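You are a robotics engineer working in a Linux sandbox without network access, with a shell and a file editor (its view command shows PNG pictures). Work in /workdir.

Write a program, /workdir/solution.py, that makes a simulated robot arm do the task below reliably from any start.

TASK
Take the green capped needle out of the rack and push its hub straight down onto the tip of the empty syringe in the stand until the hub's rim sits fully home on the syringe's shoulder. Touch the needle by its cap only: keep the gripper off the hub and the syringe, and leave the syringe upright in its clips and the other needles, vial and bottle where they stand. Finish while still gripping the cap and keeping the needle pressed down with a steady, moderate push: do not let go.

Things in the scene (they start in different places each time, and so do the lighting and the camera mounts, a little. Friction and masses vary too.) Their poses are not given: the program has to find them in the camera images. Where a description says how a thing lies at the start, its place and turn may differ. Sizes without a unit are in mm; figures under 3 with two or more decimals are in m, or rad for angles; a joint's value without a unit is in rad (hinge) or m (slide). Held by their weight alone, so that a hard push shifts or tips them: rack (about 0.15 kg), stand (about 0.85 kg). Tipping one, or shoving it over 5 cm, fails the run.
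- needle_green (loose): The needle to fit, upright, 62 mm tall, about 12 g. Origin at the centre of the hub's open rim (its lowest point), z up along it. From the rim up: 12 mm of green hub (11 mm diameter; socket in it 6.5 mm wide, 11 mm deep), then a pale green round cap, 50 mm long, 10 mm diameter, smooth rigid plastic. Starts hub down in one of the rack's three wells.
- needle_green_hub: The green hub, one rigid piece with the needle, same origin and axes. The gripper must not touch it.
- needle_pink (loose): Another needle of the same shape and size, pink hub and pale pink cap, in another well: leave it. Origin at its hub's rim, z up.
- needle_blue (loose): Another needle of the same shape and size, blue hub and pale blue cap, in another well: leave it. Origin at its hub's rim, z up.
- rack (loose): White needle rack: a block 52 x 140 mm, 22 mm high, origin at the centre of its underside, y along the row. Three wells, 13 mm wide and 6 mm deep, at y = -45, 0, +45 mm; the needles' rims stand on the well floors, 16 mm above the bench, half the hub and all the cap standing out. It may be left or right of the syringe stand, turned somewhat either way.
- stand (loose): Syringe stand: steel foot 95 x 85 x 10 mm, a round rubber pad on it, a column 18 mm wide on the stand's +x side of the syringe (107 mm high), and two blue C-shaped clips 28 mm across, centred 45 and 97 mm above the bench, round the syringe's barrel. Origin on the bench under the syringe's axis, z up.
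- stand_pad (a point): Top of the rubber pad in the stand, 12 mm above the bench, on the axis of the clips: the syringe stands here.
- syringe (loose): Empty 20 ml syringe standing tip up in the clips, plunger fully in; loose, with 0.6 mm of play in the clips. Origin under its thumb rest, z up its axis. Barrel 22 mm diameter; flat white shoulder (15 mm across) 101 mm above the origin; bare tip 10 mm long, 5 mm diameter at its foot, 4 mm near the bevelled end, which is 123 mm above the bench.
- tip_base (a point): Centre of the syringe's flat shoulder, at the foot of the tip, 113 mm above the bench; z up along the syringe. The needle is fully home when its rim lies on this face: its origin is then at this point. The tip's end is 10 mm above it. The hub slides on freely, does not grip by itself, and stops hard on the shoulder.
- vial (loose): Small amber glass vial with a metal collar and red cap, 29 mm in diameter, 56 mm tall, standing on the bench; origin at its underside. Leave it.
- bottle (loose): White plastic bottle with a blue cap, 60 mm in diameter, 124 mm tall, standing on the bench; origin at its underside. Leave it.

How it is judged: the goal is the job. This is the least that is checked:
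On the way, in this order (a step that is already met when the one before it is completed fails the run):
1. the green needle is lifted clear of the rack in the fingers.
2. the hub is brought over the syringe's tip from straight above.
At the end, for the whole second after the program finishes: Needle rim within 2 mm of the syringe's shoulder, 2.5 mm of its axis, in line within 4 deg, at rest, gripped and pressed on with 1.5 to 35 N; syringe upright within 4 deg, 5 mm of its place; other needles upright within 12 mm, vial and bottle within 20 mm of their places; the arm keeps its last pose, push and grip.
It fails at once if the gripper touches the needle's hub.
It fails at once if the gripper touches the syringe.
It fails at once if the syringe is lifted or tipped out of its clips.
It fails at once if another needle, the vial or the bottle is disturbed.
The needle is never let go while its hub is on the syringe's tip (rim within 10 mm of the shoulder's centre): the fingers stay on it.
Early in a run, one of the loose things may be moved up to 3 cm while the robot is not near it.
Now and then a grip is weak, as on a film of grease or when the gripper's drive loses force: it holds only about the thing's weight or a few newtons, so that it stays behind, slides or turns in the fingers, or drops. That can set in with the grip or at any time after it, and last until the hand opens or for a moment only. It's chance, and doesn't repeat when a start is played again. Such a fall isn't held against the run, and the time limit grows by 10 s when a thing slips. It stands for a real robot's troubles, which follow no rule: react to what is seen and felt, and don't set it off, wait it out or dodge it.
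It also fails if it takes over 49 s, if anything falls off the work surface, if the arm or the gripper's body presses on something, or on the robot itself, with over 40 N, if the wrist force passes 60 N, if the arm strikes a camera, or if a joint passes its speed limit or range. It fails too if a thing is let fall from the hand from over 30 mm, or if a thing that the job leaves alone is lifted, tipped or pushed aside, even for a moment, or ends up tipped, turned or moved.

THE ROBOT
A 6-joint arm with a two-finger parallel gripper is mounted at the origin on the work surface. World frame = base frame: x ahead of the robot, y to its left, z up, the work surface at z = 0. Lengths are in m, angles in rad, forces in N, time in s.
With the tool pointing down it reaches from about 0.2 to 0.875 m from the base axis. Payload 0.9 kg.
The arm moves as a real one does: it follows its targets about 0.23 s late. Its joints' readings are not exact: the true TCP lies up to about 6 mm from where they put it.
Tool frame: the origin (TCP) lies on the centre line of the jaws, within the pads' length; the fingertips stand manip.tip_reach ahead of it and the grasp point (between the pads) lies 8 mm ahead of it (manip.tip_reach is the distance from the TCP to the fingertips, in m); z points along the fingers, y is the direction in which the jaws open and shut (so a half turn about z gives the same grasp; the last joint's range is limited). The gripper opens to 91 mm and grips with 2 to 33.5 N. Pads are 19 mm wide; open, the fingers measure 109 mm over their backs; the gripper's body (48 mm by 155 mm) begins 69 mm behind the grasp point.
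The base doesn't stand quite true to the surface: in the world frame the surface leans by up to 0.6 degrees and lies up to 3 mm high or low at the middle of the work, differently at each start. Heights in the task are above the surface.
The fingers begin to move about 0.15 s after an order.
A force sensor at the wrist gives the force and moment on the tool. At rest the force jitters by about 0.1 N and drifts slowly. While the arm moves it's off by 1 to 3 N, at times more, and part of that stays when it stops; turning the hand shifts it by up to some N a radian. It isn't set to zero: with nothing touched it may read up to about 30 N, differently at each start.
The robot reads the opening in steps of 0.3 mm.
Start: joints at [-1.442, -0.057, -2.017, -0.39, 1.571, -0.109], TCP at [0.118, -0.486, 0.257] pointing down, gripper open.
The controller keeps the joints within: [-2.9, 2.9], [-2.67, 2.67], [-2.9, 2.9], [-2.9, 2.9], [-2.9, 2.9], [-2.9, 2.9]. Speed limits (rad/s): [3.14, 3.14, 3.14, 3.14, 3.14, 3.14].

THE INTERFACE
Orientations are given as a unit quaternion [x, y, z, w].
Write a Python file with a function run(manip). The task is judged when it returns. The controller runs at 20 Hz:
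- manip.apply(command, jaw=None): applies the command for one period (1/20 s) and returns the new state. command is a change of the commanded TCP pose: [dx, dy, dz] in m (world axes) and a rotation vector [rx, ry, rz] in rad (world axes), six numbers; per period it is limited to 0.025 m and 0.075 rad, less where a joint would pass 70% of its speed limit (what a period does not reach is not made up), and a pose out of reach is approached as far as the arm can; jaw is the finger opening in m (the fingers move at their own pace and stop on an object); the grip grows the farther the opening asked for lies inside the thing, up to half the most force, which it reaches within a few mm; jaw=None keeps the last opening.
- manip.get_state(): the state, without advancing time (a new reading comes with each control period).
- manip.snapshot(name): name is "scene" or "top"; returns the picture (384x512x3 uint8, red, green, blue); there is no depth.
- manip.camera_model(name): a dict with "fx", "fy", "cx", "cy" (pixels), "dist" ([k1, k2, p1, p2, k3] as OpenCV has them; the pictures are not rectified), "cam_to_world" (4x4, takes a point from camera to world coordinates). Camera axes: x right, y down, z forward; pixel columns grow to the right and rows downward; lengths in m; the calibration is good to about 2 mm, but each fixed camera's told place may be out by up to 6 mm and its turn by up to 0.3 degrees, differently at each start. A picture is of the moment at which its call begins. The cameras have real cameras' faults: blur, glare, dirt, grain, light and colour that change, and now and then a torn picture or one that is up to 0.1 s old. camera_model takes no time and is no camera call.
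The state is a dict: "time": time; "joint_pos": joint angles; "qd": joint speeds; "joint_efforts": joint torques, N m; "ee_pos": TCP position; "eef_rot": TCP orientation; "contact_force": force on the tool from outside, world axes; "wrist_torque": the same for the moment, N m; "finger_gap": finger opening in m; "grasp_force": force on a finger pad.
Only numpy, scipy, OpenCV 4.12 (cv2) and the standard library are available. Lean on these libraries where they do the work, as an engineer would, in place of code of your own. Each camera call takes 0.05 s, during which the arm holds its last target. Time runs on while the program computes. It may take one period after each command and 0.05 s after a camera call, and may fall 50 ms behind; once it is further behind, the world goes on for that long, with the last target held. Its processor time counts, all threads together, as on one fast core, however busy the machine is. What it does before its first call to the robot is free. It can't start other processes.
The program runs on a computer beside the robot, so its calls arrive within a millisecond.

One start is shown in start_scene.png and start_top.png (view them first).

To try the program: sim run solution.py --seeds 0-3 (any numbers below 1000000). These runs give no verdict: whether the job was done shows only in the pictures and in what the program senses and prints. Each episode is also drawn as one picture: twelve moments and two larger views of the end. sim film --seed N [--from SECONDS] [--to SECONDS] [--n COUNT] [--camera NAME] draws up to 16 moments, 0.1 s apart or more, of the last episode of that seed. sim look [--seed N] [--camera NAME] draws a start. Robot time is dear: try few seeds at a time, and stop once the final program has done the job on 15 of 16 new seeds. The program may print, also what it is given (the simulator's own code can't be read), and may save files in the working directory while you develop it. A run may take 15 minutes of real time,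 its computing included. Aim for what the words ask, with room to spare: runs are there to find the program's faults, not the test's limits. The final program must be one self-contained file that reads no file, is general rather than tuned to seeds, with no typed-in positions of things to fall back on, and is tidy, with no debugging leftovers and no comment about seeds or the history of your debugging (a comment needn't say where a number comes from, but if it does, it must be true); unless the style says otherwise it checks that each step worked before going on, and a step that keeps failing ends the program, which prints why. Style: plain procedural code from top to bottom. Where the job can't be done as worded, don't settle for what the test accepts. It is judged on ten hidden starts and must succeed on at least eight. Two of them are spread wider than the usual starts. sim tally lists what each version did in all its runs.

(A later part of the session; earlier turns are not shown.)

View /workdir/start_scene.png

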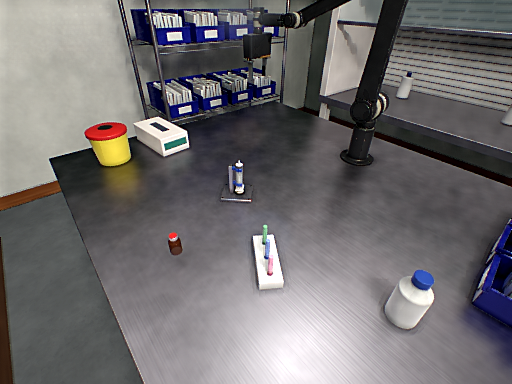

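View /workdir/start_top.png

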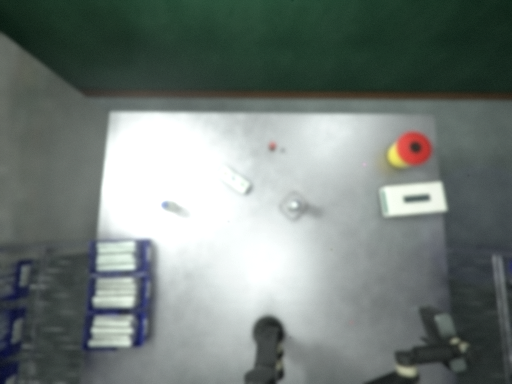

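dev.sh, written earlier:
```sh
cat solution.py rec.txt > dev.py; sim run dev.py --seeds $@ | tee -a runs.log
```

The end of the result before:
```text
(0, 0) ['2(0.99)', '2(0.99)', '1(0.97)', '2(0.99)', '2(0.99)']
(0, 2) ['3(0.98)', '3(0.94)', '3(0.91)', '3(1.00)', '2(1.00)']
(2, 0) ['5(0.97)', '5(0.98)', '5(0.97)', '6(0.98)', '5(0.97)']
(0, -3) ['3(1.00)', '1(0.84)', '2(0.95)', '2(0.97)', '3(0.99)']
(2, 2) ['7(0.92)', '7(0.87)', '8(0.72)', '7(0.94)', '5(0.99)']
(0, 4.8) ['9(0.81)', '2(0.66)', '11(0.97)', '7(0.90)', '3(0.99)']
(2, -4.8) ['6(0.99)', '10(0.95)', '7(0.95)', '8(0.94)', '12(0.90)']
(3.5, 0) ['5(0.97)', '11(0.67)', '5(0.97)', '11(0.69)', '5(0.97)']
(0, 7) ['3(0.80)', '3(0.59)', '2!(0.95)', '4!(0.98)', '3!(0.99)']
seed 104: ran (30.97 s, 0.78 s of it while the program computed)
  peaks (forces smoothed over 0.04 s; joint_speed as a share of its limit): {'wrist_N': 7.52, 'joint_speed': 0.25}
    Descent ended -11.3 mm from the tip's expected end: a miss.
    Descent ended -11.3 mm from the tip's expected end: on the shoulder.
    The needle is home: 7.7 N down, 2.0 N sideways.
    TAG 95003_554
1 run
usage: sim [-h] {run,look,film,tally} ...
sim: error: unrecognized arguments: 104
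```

```bash
cd /workdir; cat -n solution.py
```

```bash
cd /workdir; cat dev.sh a3.py; tail -30 runs.log
```

```text
     1	"""Fit the green capped needle onto the syringe in the stand.
     2	
     3	The scene camera gives the line of sight to each thing, by fitting a drawn model to the picture.
     4	The hand and the held needle are fitted in the same way, which cancels the errors of the camera's
     5	mount and of the joints' readings. Touch gives the height, and so the place along each line.
     6	Shapes are in mm; everything else is in m, rad, N and s.
     7	"""
     8	from types import SimpleNamespace
     9	
    10	import cv2
    11	import numpy as np
    12	from numpy.lib.stride_tricks import sliding_window_view
    13	from scipy.spatial.transform import Rotation
    14	from scipy.special import expit
    15	
    16	cv2.setNumThreads(1)
    17	
    18	MM = 1e-3
    19	UP = np.array([0.0, 0.0, 1.0])
    20	PERIOD = 0.05
    21	
    22	WELL_FLOOR = 16 * MM            # heights above the bench
    23	RACK_DECK = 22 * MM
    24	CAP_TOP = 78 * MM
    25	TIP_END = 123 * MM
    26	NEEDLE_LENGTH = 62 * MM
    27	TIP_LENGTH = 10 * MM
    28	
    29	GRIP_DEPTH = 25 * MM            # length of cap between the fingers
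    30	MOST_SINK = 18 * MM             # the cap may slide this far up the fingers; they stay off the hub
    31	OPENING = 34 * MM               # clears the cap and its neighbours
    32	TRAVEL_HEIGHT = 0.21            # of the TCP; the held needle clears the bottle
    33	CREEP = 7 * MM                  # per second, towards a touch
    34	TOUCH_FORCE = 1.3               # in two readings running
    35	PRESS_FORCE = 5.5
    36	SURE = 0.95                     # a landing less likely than this to be on the tip is checked by feel
    37	
    38	REACH = (0.2, 0.87, -0.47, 0.47)  # searched part of the bench: x from, x to, y from, y to
    39	CELL = 2.5 * MM
    40	SUBPIXELS = 6
    41	RING = np.array([[np.cos(a), np.sin(a), 0.0] for a in np.linspace(0, 2 * np.pi, 20, endpoint=False)])
    42	
    43	
    44	class Failed(Exception):
    45	    """A step that cannot be made to work; the message says why."""
    46	
    47	
    48	# ---------------------------------------------------------------- camera
    49	
    50	def blend(frames):
    51	    """Average frames, leaving out each pixel's extremes (grain, torn frames)."""
    52	    stack = np.array(frames)
    53	    return (stack.sum(0, dtype=np.float32) - stack.min(0) - stack.max(0)) / (len(frames) - 2)
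    54	
    55	
    56	def picture(arm):
    57	    return blend([arm.manip.snapshot("scene") for _ in range(5)])
    58	
    59	
    60	def swept_pictures(arm):
    61	    """Take frames while the hand drifts by about a pixel, which evens out the jags of its edges.
    62	
    63	    Returns one blend that is sharp for the scene, one that is sharp for the hand, and the TCP in it.
    64	    """
    65	    pixel = np.linalg.norm(arm.target - arm.cam["cam_to_world"][:3, 3]) / arm.cam["fx"]
    66	    drift = view_axes(arm.cam, arm.target) @ [1.0, 0, -1.15] * pixel / 7
    67	    step(arm, 2 * drift)
    68	    wait(arm, 0.1)
    69	    places, frames = [], []
    70	    for _ in range(7):
    71	        places.append(step(arm, drift)["ee_pos"])
    72	        frames.append(arm.manip.snapshot("scene"))
    73	    tcp = np.mean(places, axis=0)
    74	    shifts = project(arm.cam, tcp) - project(arm.cam, np.array(places))
    75	    aligned = [cv2.warpAffine(frame, np.c_[np.eye(2), shift], frame.shape[1::-1], flags=cv2.INTER_CUBIC)
    76	               for frame, shift in zip(frames, shifts)]
    77	    return blend(frames), blend(aligned), tcp
    78	
    79	
    80	def project(cam, points):
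    81	    pose = cam["cam_to_world"]
    82	    local = (points - pose[:3, 3]) @ pose[:3, :3]
    83	    xy = local[..., :2] / local[..., 2:]
    84	    r2 = (xy * xy).sum(-1, keepdims=True)
    85	    k1, k2 = cam["dist"][:2]
    86	    return xy * (1 + k1 * r2 + k2 * r2 * r2) * [cam["fx"], cam["fy"]] + [cam["cx"], cam["cy"]]
    87	
    88	
    89	def sight(cam, point):
    90	    """Unit vector along the line of sight to a point."""
    91	    ray = point - cam["cam_to_world"][:3, 3]
    92	    return ray / np.linalg.norm(ray)
    93	
    94	
    95	def view_axes(cam, point):
    96	    """Columns: to the right as the camera sees the point, level and away from the camera, up."""
    97	    right = np.cross(sight(cam, point), UP)
    98	    right /= np.linalg.norm(right)
    99	    return np.c_[right, np.cross(UP, right), UP]
   100	
   101	
   102	def along_sight(point, ray, height):
   103	    return point + ray * (height - point[2]) / ray[2]
   104	
   105	
   106	# ---------------------------------------------------------------- rough search by colour
   107	
   108	def colour_maps(image):
   109	    """How much greener, pinker, bluer and lighter each pixel is than its surroundings."""
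   110	    logs = np.log(cv2.GaussianBlur(image, (0, 0), 0.8) + 20)
   111	    around = np.log(cv2.medianBlur(np.uint8(image), 25).astype(np.float32) + 20)
   112	    r, g, b = cv2.split(logs - around)
   113	    return {"green": g - np.maximum(r, b), "pink": r - g, "blue": b - np.maximum(r, g), "light": (r + g + b) / 3}
   114	
   115	
   116	def plan_views(cam, feature, heights):
   117	    """Resample a picture on level grids over the bench, one for each height in mm."""
   118	    x0, x1, y0, y1 = REACH
   119	    size = (round((x1 - x0) / CELL), round((y1 - y0) / CELL))
   120	    corners = np.float32([[0, 0], [size[0], 0], size, [0, size[1]]])
   121	    views = []
   122	    for z in heights:
   123	        pixels = project(dict(cam, dist=np.zeros(5)), np.c_[corners * CELL + [x0, y0], np.full(4, z * MM)])
   124	        warp = cv2.getPerspectiveTransform(corners, np.float32(pixels))
   125	        views.append(cv2.warpPerspective(feature, warp, size, flags=cv2.INTER_LINEAR | cv2.WARP_INVERSE_MAP))
   126	    return np.array(views)
   127	
   128	
   129	def cell_place(cell):
   130	    return np.array([REACH[0] + cell[0] * CELL, REACH[2] + cell[1] * CELL, 0.0])
   131	
   132	
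   133	def strongest_cells(score, count, near):
   134	    """The highest peaks of a plan view; only those within 9 cm of `near`, if it is given."""
   135	    cells = np.argwhere(score == cv2.dilate(score, np.ones((9, 9), np.uint8)))[:, ::-1]
   136	    if near is not None:
   137	        cells = cells[np.linalg.norm(cells * CELL + REACH[::2] - near[:2], axis=1) < 0.09]
   138	    return cells[np.argsort(-score[cells[:, 1], cells[:, 0]])[:count]]
   139	
   140	
   141	def spot_racks(cam, maps, near):
   142	    """Look for a green, a pink and a blue rod in a row, 45 mm apart.
   143	
   144	    The caps' upper ends count most, as the needles can hide each other's lower parts.
   145	    Returns the best few as (score, [x, y, heading]) of the rack.
   146	    """
   147	    rods = {}
   148	    thin = cv2.morphologyEx(maps["light"], cv2.MORPH_BLACKHAT, np.ones((1, 7), np.uint8))
   149	    for colour in ("green", "pink", "blue"):
   150	        views = plan_views(cam, np.sqrt(maps[colour].clip(0) + 0.15 * thin), [28, 38, 48, 58, 64, 70, 76, 92])
   151	        rods[colour] = (0.3 * views[:3].mean(0) + 0.7 * views[3:7].min(0) - 0.5 * views[7]).clip(0) + 0.02
   152	    others = {colour: cv2.dilate(rods[colour], None) for colour in ("pink", "blue")}
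   153	    headings = np.radians(np.arange(0, 360, 2))
   154	    pitch = np.c_[np.cos(headings), np.sin(headings)] * 45 * MM / CELL
   155	    racks = []
   156	    for cell in strongest_cells(rods["green"], 12, near):
   157	        for wells in ((1, 2), (2, 1), (1, -1)):
   158	            score = rods["green"][cell[1], cell[0]]
   159	            for colour, well in zip(others, wells):
   160	                score = score * cv2.remap(others[colour], np.float32([cell + well * pitch]), None, cv2.INTER_LINEAR)[0]
   161	            best = score.argmax()
   162	            centre = cell_place(cell + pitch[best] * sum(wells) / 3)
   163	            racks.append((np.cbrt(score[best]), [*centre[:2], headings[best]]))
   164	    return sorted(racks, key=lambda rack: -rack[0])[:5]
   165	
   166	
   167	def spot_stands(cam, maps, near):
   168	    """Look for something tall and narrow, best with two blue clips: the best few as (score, place)."""
   169	    blue = cv2.blur(maps["blue"].clip(0), (5, 3))
   170	    upper, above = plan_views(cam, blue, [90, 116])
   171	    lower, = plan_views(cam, cv2.dilate(blue, np.ones((3, 9), np.uint8)), [40])
   172	    clips = np.sqrt((upper - above).clip(0) * np.minimum(lower, 2 * upper))
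   173	    busy = cv2.blur(np.abs(cv2.Sobel(maps["light"], cv2.CV_32F, 1, 0, ksize=1)), (9, 3))
   174	    views = plan_views(cam, np.sqrt(busy), [15, 35, 55, 75, 95, 108, 140])
   175	    tall = (views[:-1].min(0) - 0.7 * views[-1]).clip(0)
   176	    score = clips + tall
   177	    return [(score[cell[1], cell[0]], cell_place(cell)) for cell in strongest_cells(score, 4, near)]
   178	
   179	
   180	# ---------------------------------------------------------------- shapes
   181	# A shape is a list of convex parts, drawn in order: (name, corner points) or (name, corner points,
   182	# brightness). Parts with the same name have the same colour.
   183	
   184	def discs(*levels):
   185	    """Points of circles about z, each given as (radius, height)."""
   186	    return np.vstack([RING * radius + UP * z for radius, z in levels])
   187	
   188	
   189	def box(xs, ys, zs):
   190	    return np.array([[x, y, z] for x in xs for y in ys for z in zs], float)
   191	
   192	
   193	def placed(parts, origin, axes):
   194	    return [(name, origin + points * MM @ axes.T, *rest) for name, points, *rest in parts]
   195	
   196	
   197	def held_needle_shape(shadow):
   198	    """The needle, its cap growing darker towards the hand."""
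   199	    bands = [("cap", discs((5, z), (5, 62)), np.exp(-abs(shadow) * (z - 12) / 20)) for z in range(12, 37, 6)]
   200	    return [("hub", discs((5.5, 0), (5.5, 12))), *bands]
   201	
   202	
   203	def rack_wells(pose):
   204	    x, y, heading = pose
   205	    return np.array([x, y, 0]) + np.outer([-1, 0, 1], [np.cos(heading), np.sin(heading), 0]) * 45 * MM
   206	
   207	
   208	def rack_shape(cam, pose):
   209	    axes, wells = Rotation.from_rotvec(UP * pose[2]).as_matrix(), rack_wells(pose)
   210	    end, side, _ = np.sign(-sight(cam, wells[1]) @ axes)
   211	    parts = placed([("end", box([70 * end], [-26, 26], [0, 22])),
   212	                    ("side", box([-70, 70], [26 * side], [0, 22])),
   213	                    ("deck", box([-70, 70], [-26, 26], [22]))], wells[1], axes)
   214	    for k in sorted(range(3), key=lambda k: k * end):
   215	        needle = [("hub %d" % k, discs((6.5, 6))), ("hub %d" % k, discs((5.5, 6), (5.5, 12))),
   216	                  ("cap %d" % k, discs((5, 12), (5, 62))), ("top %d" % k, discs((5, 62)))]
   217	        parts += placed(needle, wells[k] + UP * WELL_FLOOR, axes)
   218	    return parts
   219	
   220	
   221	def syringe_shape():
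   222	    """The syringe's top in view axes. The clip has six colours, so the stand's turn is not needed."""
   223	    clip = [("clip %d" % (k * 6 // 20),
   224	             np.array([RING[j % 20] * r + UP * z for j in (k, k + 1) for r in (11.3, 14.6) for z in (92, 102)]))
   225	            for k in range(20)]
   226	    tip = discs((2.5, 113), (2, 123))
   227	    return (clip[:10] + [("barrel", discs((10.7, 60), (10.7, 95))), ("seal", discs((10, 95), (10, 110)))] + clip[10:]
   228	            + [("cone", discs((10.7, 110), (10.7, 110.5), (7.5, 113))), ("shoulder", discs((7.5, 113))),
   229	               ("tip left", tip), ("tip right", tip[tip[:, 0] > -1e-6])])
   230	
   231	
   232	def finger_shape(gap):
   233	    """The fingers in the tool frame."""
   234	    half = gap / MM / 2
   235	    parts = []
   236	    for s in (1, -1):
   237	        inner = s * (half + 2.6)
   238	        parts += [("finger", np.vstack([box([-9.5, 9.5], [inner, s * (half + 6)], [19]),
   239	                                        box([-9.5, 9.5], [inner, s * (half + 10.3)], [-55])])),
   240	                  ("pad", box([-9.5, 9.5], [s * half, inner], [19, -19])),
   241	                  ("mount", box([-17, 17], [inner, s * (half + 28.5)], [-50, -60])),
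   242	                  ("carriage", box([-16.5, 16.5], [inner, s * (half + 28.5)], [-56.5, -70]))]
   243	    return parts
   244	
   245	
   246	def hand_shape(gap):
   247	    """The fingers, whatever is between them and the gripper's body in the tool frame."""
   248	    corners = box([-6.5, 6.5], [-58.5, 58.5], [-67.5, -140])
   249	    held = [("held", box([-5, 5], [-5, 5], [-4, 40]))] if gap > 5 * MM else []
   250	    return held + finger_shape(gap) + [("lip", box([-21, 21], [-74, 74], [-64, -72])),
   251	                                       ("body", (corners[:, None] + RING * 17.5).reshape(-1, 3))]
   252	
   253	
   254	# ---------------------------------------------------------------- fitting shapes to a picture
   255	
   256	def draw(cam, parts, corner, size, blur):
   257	    """One layer per name and a last one for the background, as soft and sharpened as the camera's."""
   258	    names = list(dict.fromkeys(part[0] for part in parts))
   259	    canvas = np.zeros((size[1] * SUBPIXELS, size[0] * SUBPIXELS), np.uint8)
   260	    tones = np.zeros((len(names) + 1, 256), np.uint8)
   261	    tones[-1, 0] = 128
   262	    for label, (name, points, *brightness) in enumerate(parts, 1):
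   263	        outline = ((project(cam, points) - corner + 0.5) * SUBPIXELS - 0.5) * 16
   264	        cv2.fillConvexPoly(canvas, cv2.convexHull(np.int32(outline.round())), label, cv2.LINE_8, 4)
   265	        tones[names.index(name), label] = 128 * (brightness[0] if brightness else 1)
   266	    layers = np.dstack([cv2.resize(cv2.LUT(canvas, tone), size, interpolation=cv2.INTER_AREA) for tone in tones])
   267	    layers = cv2.GaussianBlur(np.float32(layers) / 128, (0, 0), np.hypot(0.49, blur))
   268	    return names, 2 * layers - cv2.GaussianBlur(layers, (0, 0), 1.4)
   269	
   270	
   271	def window(cam, image, points, margin):
   272	    """The box round some points in the picture, the mask of their outline and a sloping background."""
   273	    outline = project(cam, points)
   274	    corner = np.maximum(outline.min(0) - margin - 2, 0).astype(int)
   275	    size = tuple((np.minimum(outline.max(0) + margin + 4, image.shape[1::-1]).astype(int) - corner).tolist())
   276	    if min(size) < 8:
   277	        raise Failed("a thing to be measured is out of the camera's view")
   278	    outside = np.ones(size[::-1], np.uint8)
   279	    cv2.fillConvexPoly(outside, cv2.convexHull(np.int32((outline - corner).round())), 0)
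   280	    mask = cv2.distanceTransform(outside, cv2.DIST_L2, 3) <= margin
   281	    return corner, size, mask, np.c_[np.ones(mask.sum()), np.argwhere(mask) / mask.shape - 0.5]
   282	
   283	
   284	def scan(cam, image, parts, region, reach, blur, phase=(0, 0)):
   285	    """Slide a shape over the picture by up to `reach` whole pixels each way, plus `phase`.
< truncated lines 286-550 >
... rack, arm.tip_end = measure_rack(arm.cam, arm.backdrop), measure_tip_end(arm.cam, arm.backdrop)
   551	        if rack is not None and arm.tip_end is not None:
   552	            arm.rack_pose, arm.cap_top = rack
   553	            return
   554	    raise Failed("cannot find " + ("the green needle" if rack is None else "the syringe"))
   555	
   556	
   557	def find_cap(arm):
   558	    """Touch the top of the green cap with the shut fingertips; returns the TCP's place there.
   559	
   560	    The fingertips come down the camera's line of sight, so they meet the cap at its middle.
   561	    """
   562	    reach = UP * arm.manip.tip_reach
   563	    level = CAP_TOP + reach[2]
   564	    arm.jaw = 0.0
   565	    move(arm, np.r_[arm.cap_top[:2], TRAVEL_HEIGHT], 0.5, facing_camera(arm.cam, arm.cap_top))
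   566	    for _ in range(3):
   567	        go(arm, arm.cap_top - arm.seen_offset + reach + UP * 42 * MM, still=0.06 * MM)
   568	        arm.target = arm.state["ee_pos"]
   569	        scene, hand, tcp = swept_pictures(arm)
   570	        rack, offset = measure_rack(arm.cam, scene, arm.rack_pose), measure_hand(arm, hand, tcp)
   571	        if rack is None or offset is None:
   572	            trouble = "cannot see " + ("the green needle in its well" if rack is None else "the hand")
   573	            continue
   574	        (arm.rack_pose, arm.cap_top), arm.seen_offset = rack, offset
   575	        ray = sight(arm.cam, arm.cap_top)
   576	        on_sight = arm.cap_top - offset + reach
   577	        go(arm, along_sight(on_sight, ray, level + 11 * MM))
   578	        touch, felt = feel_down(arm, level - 11 * MM, ray, speed=0.8 * CREEP)
   579	        ease_off(arm)
   580	        rise(arm, touch[2] + 5 * MM if felt else level + 30 * MM)
   581	        if felt:
   582	            return along_sight(on_sight, ray, touch[2])
   583	        trouble = "cannot feel the top of the cap"
   584	    raise Failed(trouble)
   585	
   586	
   587	def take_needle(arm, grip_place):
   588	    """Grip the standing needle with the TCP at this place and lift it; try again if it stays behind."""
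   589	    for _ in range(3):
   590	        arm.jaw = OPENING
   591	        move(arm, np.r_[grip_place[:2], arm.target[2]])
   592	        wait(arm, 0.25)
   593	        go(arm, grip_place, 0.1)
   594	        arm.jaw = 12 * MM
   595	        wait(arm, 0.3)
   596	        arm.jaw = 0.0
   597	        wait(arm, 0.45)
   598	        if not holding(arm):
   599	            raise Failed("the needle is not standing where it was")
   600	        rise(arm, TRAVEL_HEIGHT, acceleration=0.5)
   601	        if holding(arm):
   602	            return
   603	        print("The needle stayed behind.")
   604	        go(arm, grip_place + UP * (GRIP_DEPTH + 15 * MM))
   605	    raise Failed("the needle keeps slipping out of the fingers")
   606	
   607	
   608	def take_from_well(arm):
   609	    arm.well_grip = find_cap(arm) - UP * GRIP_DEPTH
   610	    take_needle(arm, arm.well_grip)
   611	
   612	
   613	def grip_afresh(arm):
   614	    """Stand the needle on the rack beside its well, let go, and take it again."""
   615	    beside = np.array([-np.sin(arm.rack_pose[2]), np.cos(arm.rack_pose[2]), 0]) * 16 * MM
   616	    grip_place = arm.well_grip + beside * -np.sign(beside @ arm.well_grip) + UP * (RACK_DECK - WELL_FLOOR)
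   617	    rise(arm, TRAVEL_HEIGHT)
   618	    move(arm, np.r_[grip_place[:2], TRAVEL_HEIGHT], 0.4, facing_camera(arm.cam, arm.cap_top), acceleration=1.0)
   619	    go(arm, grip_place + UP * GRIP_DEPTH, acceleration=1.0)
   620	    if not holding(arm):
   621	        raise Failed("the needle fell out of the fingers on the way back to the rack")
   622	    feel_down(arm, grip_place[2] - MOST_SINK, over=grip_place, speed=2 * CREEP, threshold=1.5 * TOUCH_FORCE)
   623	    arm.jaw = 12 * MM
   624	    ease_off(arm)
   625	    wait(arm, 0.4)
   626	    take_needle(arm, grip_place)
   627	
   628	
   629	# ---------------------------------------------------------------- fitting it
   630	
   631	def look_over_syringe(arm, level):
   632	    """Hover over the tip and look.
   633	
   634	    Returns a place for the TCP that puts the rim on the line of sight to the tip's end, and how much
   635	    higher than expected the needle seems to sit in the fingers; or None if the fingers are empty.
   636	    """
   637	    to_rim = -UP * (arm.manip.tip_reach + NEEDLE_LENGTH - GRIP_DEPTH)
   638	    for _ in range(3):
   639	        hover = along_sight(arm.tip_end - arm.seen_offset - to_rim, sight(arm.cam, arm.tip_end), level) + UP * 30 * MM
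   640	        rise(arm, hover[2])
   641	        go(arm, hover, 0.35, facing_camera(arm.cam, arm.tip_end), acceleration=1.0)
   642	        scene, hand, tcp = swept_pictures(arm)
   643	        if not holding(arm):
   644	            return None
   645	        tip_end, offset = measure_tip_end(arm.cam, scene, arm.tip_end), measure_hand(arm, hand, tcp)
   646	        if tip_end is None or offset is None:
   647	            continue
   648	        arm.tip_doubt, arm.tip_end, arm.seen_offset = arm.tip_end - tip_end, tip_end, offset
   649	        if np.linalg.norm(arm.tip_doubt) > 12 * MM:
   650	            continue
   651	        rim = measure_held_rim(arm, hand, tcp + offset, tcp + offset + to_rim, range(-20, 19, 2))
   652	        return tip_end - rim + tcp, (rim - tcp - offset - to_rim)[2]
   653	    raise Failed("cannot see the syringe and the hand over it")
   654	
   655	
   656	def guesses_of_tip(arm, on_sight, level):
   657	    """Samples of where the TCP must be for the rim's centre to meet the tip's end.
   658	
   659	    Some of them follow the previous sighting of the tip, in case the latest is the poorer one.
   660	    """
   661	    random = np.random.default_rng(0)
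   662	    count = 60000
   663	    ray = sight(arm.cam, arm.tip_end)
   664	    higher = (2.8 * MM * random.standard_normal((count, 1))).clip(-9 * MM, 9 * MM)
   665	    aside = random.standard_t(4, (count, 2)) * [0.9 * MM, 1.4 * MM] @ view_axes(arm.cam, arm.tip_end)[:, :2].T
   666	    aside[:count // 3] += arm.tip_doubt
   667	    return along_sight(on_sight, ray, level) + higher * ray / ray[2] + aside
   668	
   669	
   670	def weigh_touch(guesses, place, felt):
   671	    """How well each guess explains where a descent ended: with the hub on the tip, and otherwise."""
   672	    aside = np.linalg.norm((guesses - place)[:, :2], axis=1) / MM
   673	    depth = (guesses[:, 2] - place[2]) / MM
   674	    goes_on, meets_end = expit((1.6 - aside) / 0.25), expit((7.3 - aside) / 0.4)
   675	
   676	    def stops_at(expected):
   677	        return np.exp(-0.5 * ((depth - expected) / 0.5) ** 2) if felt else expit((expected - depth) / 0.5)
   678	
   679	    beside_tip = np.interp(aside, [13, 16.5, 17], [10, 13, 21])     # shoulder, its slope, the clip
   680	    missed = meets_end * stops_at(0) + (1 - meets_end) * stops_at(beside_tip) + 1e-3
   681	    return goes_on * stops_at(TIP_LENGTH / MM), (1 - goes_on) * missed
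   682	
   683	
   684	def likeliest_spot(guesses, weights):
   685	    """The level place with most of the weight within the socket's play."""
   686	    centre = np.average(guesses[:, :2], axis=0, weights=weights)
   687	    edges = np.arange(-12, 12.01, 0.25) * MM
   688	    density = np.histogram2d(*(guesses[:, :2] - centre).T, [edges, edges], weights=weights)[0]
   689	    cell = np.unravel_index(cv2.GaussianBlur(density, (0, 0), 3.5).argmax(), density.shape)
   690	    return np.r_[centre + edges[list(cell)] + 0.125 * MM, 0]
   691	
   692	
   693	def height_range(guesses, weights):
   694	    """The heights between which nearly all of the weight lies."""
   695	    return np.quantile(guesses[:, 2], [0.01, 0.99], weights=weights, method="inverted_cdf")
   696	
   697	
   698	def tip_is_in_socket(arm):
   699	    """Nudge the hub both ways just above the shoulder: only a tip inside it blocks both."""
   700	    landing = arm.state["ee_pos"]
   701	    across = view_axes(arm.cam, arm.tip_end)[:, 0]
   702	    ease_off(arm)
   703	    go(arm, landing + UP * 2 * MM)
   704	    for way in (across, -across):
   705	        blocked = 0
   706	        while blocked < 2:
   707	            push = step(arm, way * 0.7 * CREEP * PERIOD)["contact_force"] - arm.rest_force
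   708	            blocked = blocked + 1 if push @ way < -1.0 else 0
   709	            if (arm.target - landing) @ way > 7 * MM:
   710	                return False
   711	        step(arm, way * ((landing - arm.target) @ way))
   712	    settle(arm, 0.25 * MM)
   713	    return feel_down(arm, landing[2] - 2 * MM)[1]
   714	
   715	
   716	def lower_onto_tip(arm, on_sight, level, descents):
   717	    """Lower the hub straight down, trying elsewhere after each miss; returns whether it met the shoulder.
   718	
   719	    `descents` holds where the earlier ones with this grip ended, and is added to.
   720	    """
   721	    guesses = guesses_of_tip(arm, on_sight, level)
   722	    weights = np.ones(len(guesses))
   723	    for place, felt in descents:
   724	        on_tip, missed = weigh_touch(guesses, place, felt)
   725	        weights *= missed + 0.02 * on_tip
   726	    for _ in range(8):
   727	        spot = likeliest_spot(guesses, weights)
   728	        beneath = np.linalg.norm((guesses - spot)[:, :2], axis=1) < 8 * MM
   729	        lowest, highest = height_range(guesses[beneath], weights[beneath])
   730	        rise(arm, height_range(guesses, weights)[1] + 4 * MM)
   731	        move(arm, spot + UP * arm.target[2])
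   732	        go(arm, spot + UP * (highest + 0.7 * MM))
   733	        place, felt = feel_down(arm, max(lowest - TIP_LENGTH - 2 * MM, level - MOST_SINK), over=spot)
   734	        on_tip, missed = weigh_touch(guesses, place, felt)
   735	        chance = felt * (weights @ on_tip) / (weights @ (on_tip + missed))
   736	        home = chance > SURE or (chance > 0.1 and tip_is_in_socket(arm))
   737	        print("Descent ended %+.1f mm from the tip's expected end: %s."
   738	              % ((place[2] - level) / MM, "on the shoulder" if home else "a miss" if felt else "nothing felt"))
   739	        if home:
   740	            return True
   741	        ease_off(arm)
   742	        descents.append((place, felt))
   743	        weights *= missed + 0.02 * on_tip
   744	        if not felt:
   745	            break
   746	    return False
   747	
   748	
   749	def height_over_shoulder(arm):
   750	    """How far the rim is seen to be above the syringe's shoulder."""
   751	    foot, shoulder = arm.tip_end - UP * TIP_END, arm.tip_end - UP * TIP_LENGTH
   752	    syringe = [("white" if name in ("cone", "shoulder") else name, points)
   753	               for name, points in syringe_shape() if not name.startswith("tip")]
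   754	    rim = measure_held_rim(arm, picture(arm), arm.state["ee_pos"] + arm.seen_offset, shoulder, range(-2, 17, 2),
   755	                           placed(syringe, foot, view_axes(arm.cam, foot)))
   756	    return (rim - shoulder)[2]
   757	
   758	
   759	def press(arm):
   760	    """Build up the push, giving way sideways; returns whether it holds with the arm still."""
   761	    floor = arm.state["ee_pos"][2] - 3 * MM
   762	    for _ in range(2):
   763	        for _ in range(35):
   764	            push = arm.state["contact_force"] - arm.rest_force
   765	            lacking = PRESS_FORCE - push[2]
   766	            if (lacking < 0 and np.hypot(*push[:2]) < 1.5) or arm.state["ee_pos"][2] < floor:
   767	                break
   768	            step(arm, np.r_[0.025 * push[:2], -0.06 * (lacking > 0) - 0.015 * lacking] * MM)
   769	        wait(arm, 0.3)
   770	        early, late = (wait(arm, 0.3)[2] - arm.rest_force[2] for _ in range(2))
   771	        if late > 0.5 * PRESS_FORCE and late > 0.9 * early:
   772	            return True
   773	    return False
   774	
   775	
   776	def lift_off_tip(arm):
   777	    """Draw the hub off the tip, but never the fingers off the needle; returns whether it came."""
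   778	    start = arm.state["ee_pos"]
   779	    ease_off(arm)
   780	    go(arm, start + UP * 14 * MM, acceleration=0.2)
   781	    if height_over_shoulder(arm) > 6 * MM:
   782	        return True
   783	    feel_down(arm, start[2] + 2 * MM, over=start)
   784	    return False
   785	
   786	
   787	def fit_needle(arm):
   788	    """Put the held needle on the syringe and press; returns False if it slid or was lost."""
   789	    level = arm.well_grip[2] + TIP_END - WELL_FLOOR     # of the TCP, with the rim at the tip's end
   790	    descents, first_seat = [], None
   791	    for _ in range(4):
   792	        seen = look_over_syringe(arm, level)
   793	        if seen is None:
   794	            return False
   795	        on_sight, seat = seen
   796	        first_seat = seat if first_seat is None else first_seat
   797	        if seat < -7 * MM or abs(seat - first_seat) > 3 * MM:
   798	            return False
   799	
   800	        home = lower_onto_tip(arm, on_sight, level + max(-seat - 2 * MM, 0), descents)
   801	        if not home and descents[-1][1]:
   802	            continue
   803	        slid = home and not press(arm)
   804	        if home and not slid and height_over_shoulder(arm) < 6 * MM:
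   805	            return True
   806	
   807	        if not lift_off_tip(arm):
   808	            if press(arm):
   809	                return True
   810	            raise Failed("the grip is too weak to press the needle or to lift it off; still holding it")
   811	        if slid:
   812	            return False
   813	    raise Failed("the hub does not go onto the tip")
   814	
   815	
   816	def run(manip):
   817	    """Look, take the needle, fit it; take it again if it slips."""
   818	    state = manip.get_state()
   819	    arm = SimpleNamespace(manip=manip, cam=manip.camera_model("scene"), state=state, jaw=0.0,
   820	                          target=state["ee_pos"].copy(), attitude=Rotation.from_quat(state["eef_rot"]),
   821	                          seen_offset=np.zeros(3))
   822	    try:
   823	        first_look(arm)
   824	        take_from_well(arm)
   825	        retakes = 0
   826	        while not fit_needle(arm):
   827	            retakes += 1
   828	            if retakes > 2:
   829	                raise Failed("the needle keeps slipping")
   830	            if holding(arm):
   831	                print("The needle slid in the fingers: gripping it afresh.")
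   832	                grip_afresh(arm)
   833	            else:
   834	                print("The fingers are empty: looking for the needle in the rack.")
   835	                take_from_well(arm)
   836	        push = arm.state["contact_force"] - arm.rest_force
   837	        print("The needle is home: %.1f N down, %.1f N sideways." % (push[2], np.hypot(*push[:2])))
   838	    except Failed as reason:
   839	        print("Stopped:", reason)
```

```text
cat solution.py rec.txt > dev.py; echo "WEAK = ${WEAK:-None}" >> dev.py; sim run dev.py --seeds $@ | tee -a runs.log | grep -v 'drawn\|DBG rack\|DBG syr\|printed:'
import sys,pickle,numpy as np
np.set_printoptions(precision=2,suppress=True,linewidth=200)
cam,log,pics=pickle.load(open(f'd/r{sys.argv[1]}.pkl','rb'))
for s in log[::int(sys.argv[4])]:
    if float(sys.argv[2])<s['time']<float(sys.argv[3]): print('%.2f'%s['time'],s['cmd'][:3]*1e3,s['ee_pos']*1e3,s['contact_force'],'%.1f %.1f'%(s['finger_gap']*1e3,s['grasp_force']))
    DBG rim 0.0 [ 0.208 -0.411  0.718] 0.830841991791083 [112.189 159.465  99.731] [54.026 86.606 47.614]
    The needle is home and pressed on with 12.4 N.
    TAG 93673_901
seed 14 drawn, picture: /workdir/pics/film_32_14.png
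1 run
seed 15: ran (31.12 s, 0.53 s of it while the program computed)
  peaks (forces smoothed over 0.04 s; joint_speed as a share of its limit): {'wrist_N': 7.52, 'joint_speed': 0.32}
  printed:
    The needle stayed behind.
    Descent ended -14.7 mm from the tip's expected end: a miss.
    Descent ended -14.6 mm from the tip's expected end: on the shoulder.
    The needle is home: 6.9 N down, 2.6 N sideways.
    TAG 92139_562
seed 15 drawn, picture: /workdir/pics/film_33_15.png
1 run
seed 104: ran (2.94 s, 0.64 s of it while the program computed)
  peaks (forces smoothed over 0.04 s; joint_speed as a share of its limit): {'wrist_N': 0.01, 'joint_speed': 0.0}
  printed:
    Stopped: cannot find the green needle
    TAG 95003_0
1 run
seed 104: ran (30.97 s, 0.78 s of it while the program computed)
  peaks (forces smoothed over 0.04 s; joint_speed as a share of its limit): {'wrist_N': 7.52, 'joint_speed': 0.25}
  printed:
    Descent ended -11.3 mm from the tip's expected end: a miss.
    Descent ended -11.3 mm from the tip's expected end: on the shoulder.
    The needle is home: 7.7 N down, 2.0 N sideways.
    TAG 95003_554
seed 104 drawn, picture: /workdir/pics/film_76_104.png
1 run
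```

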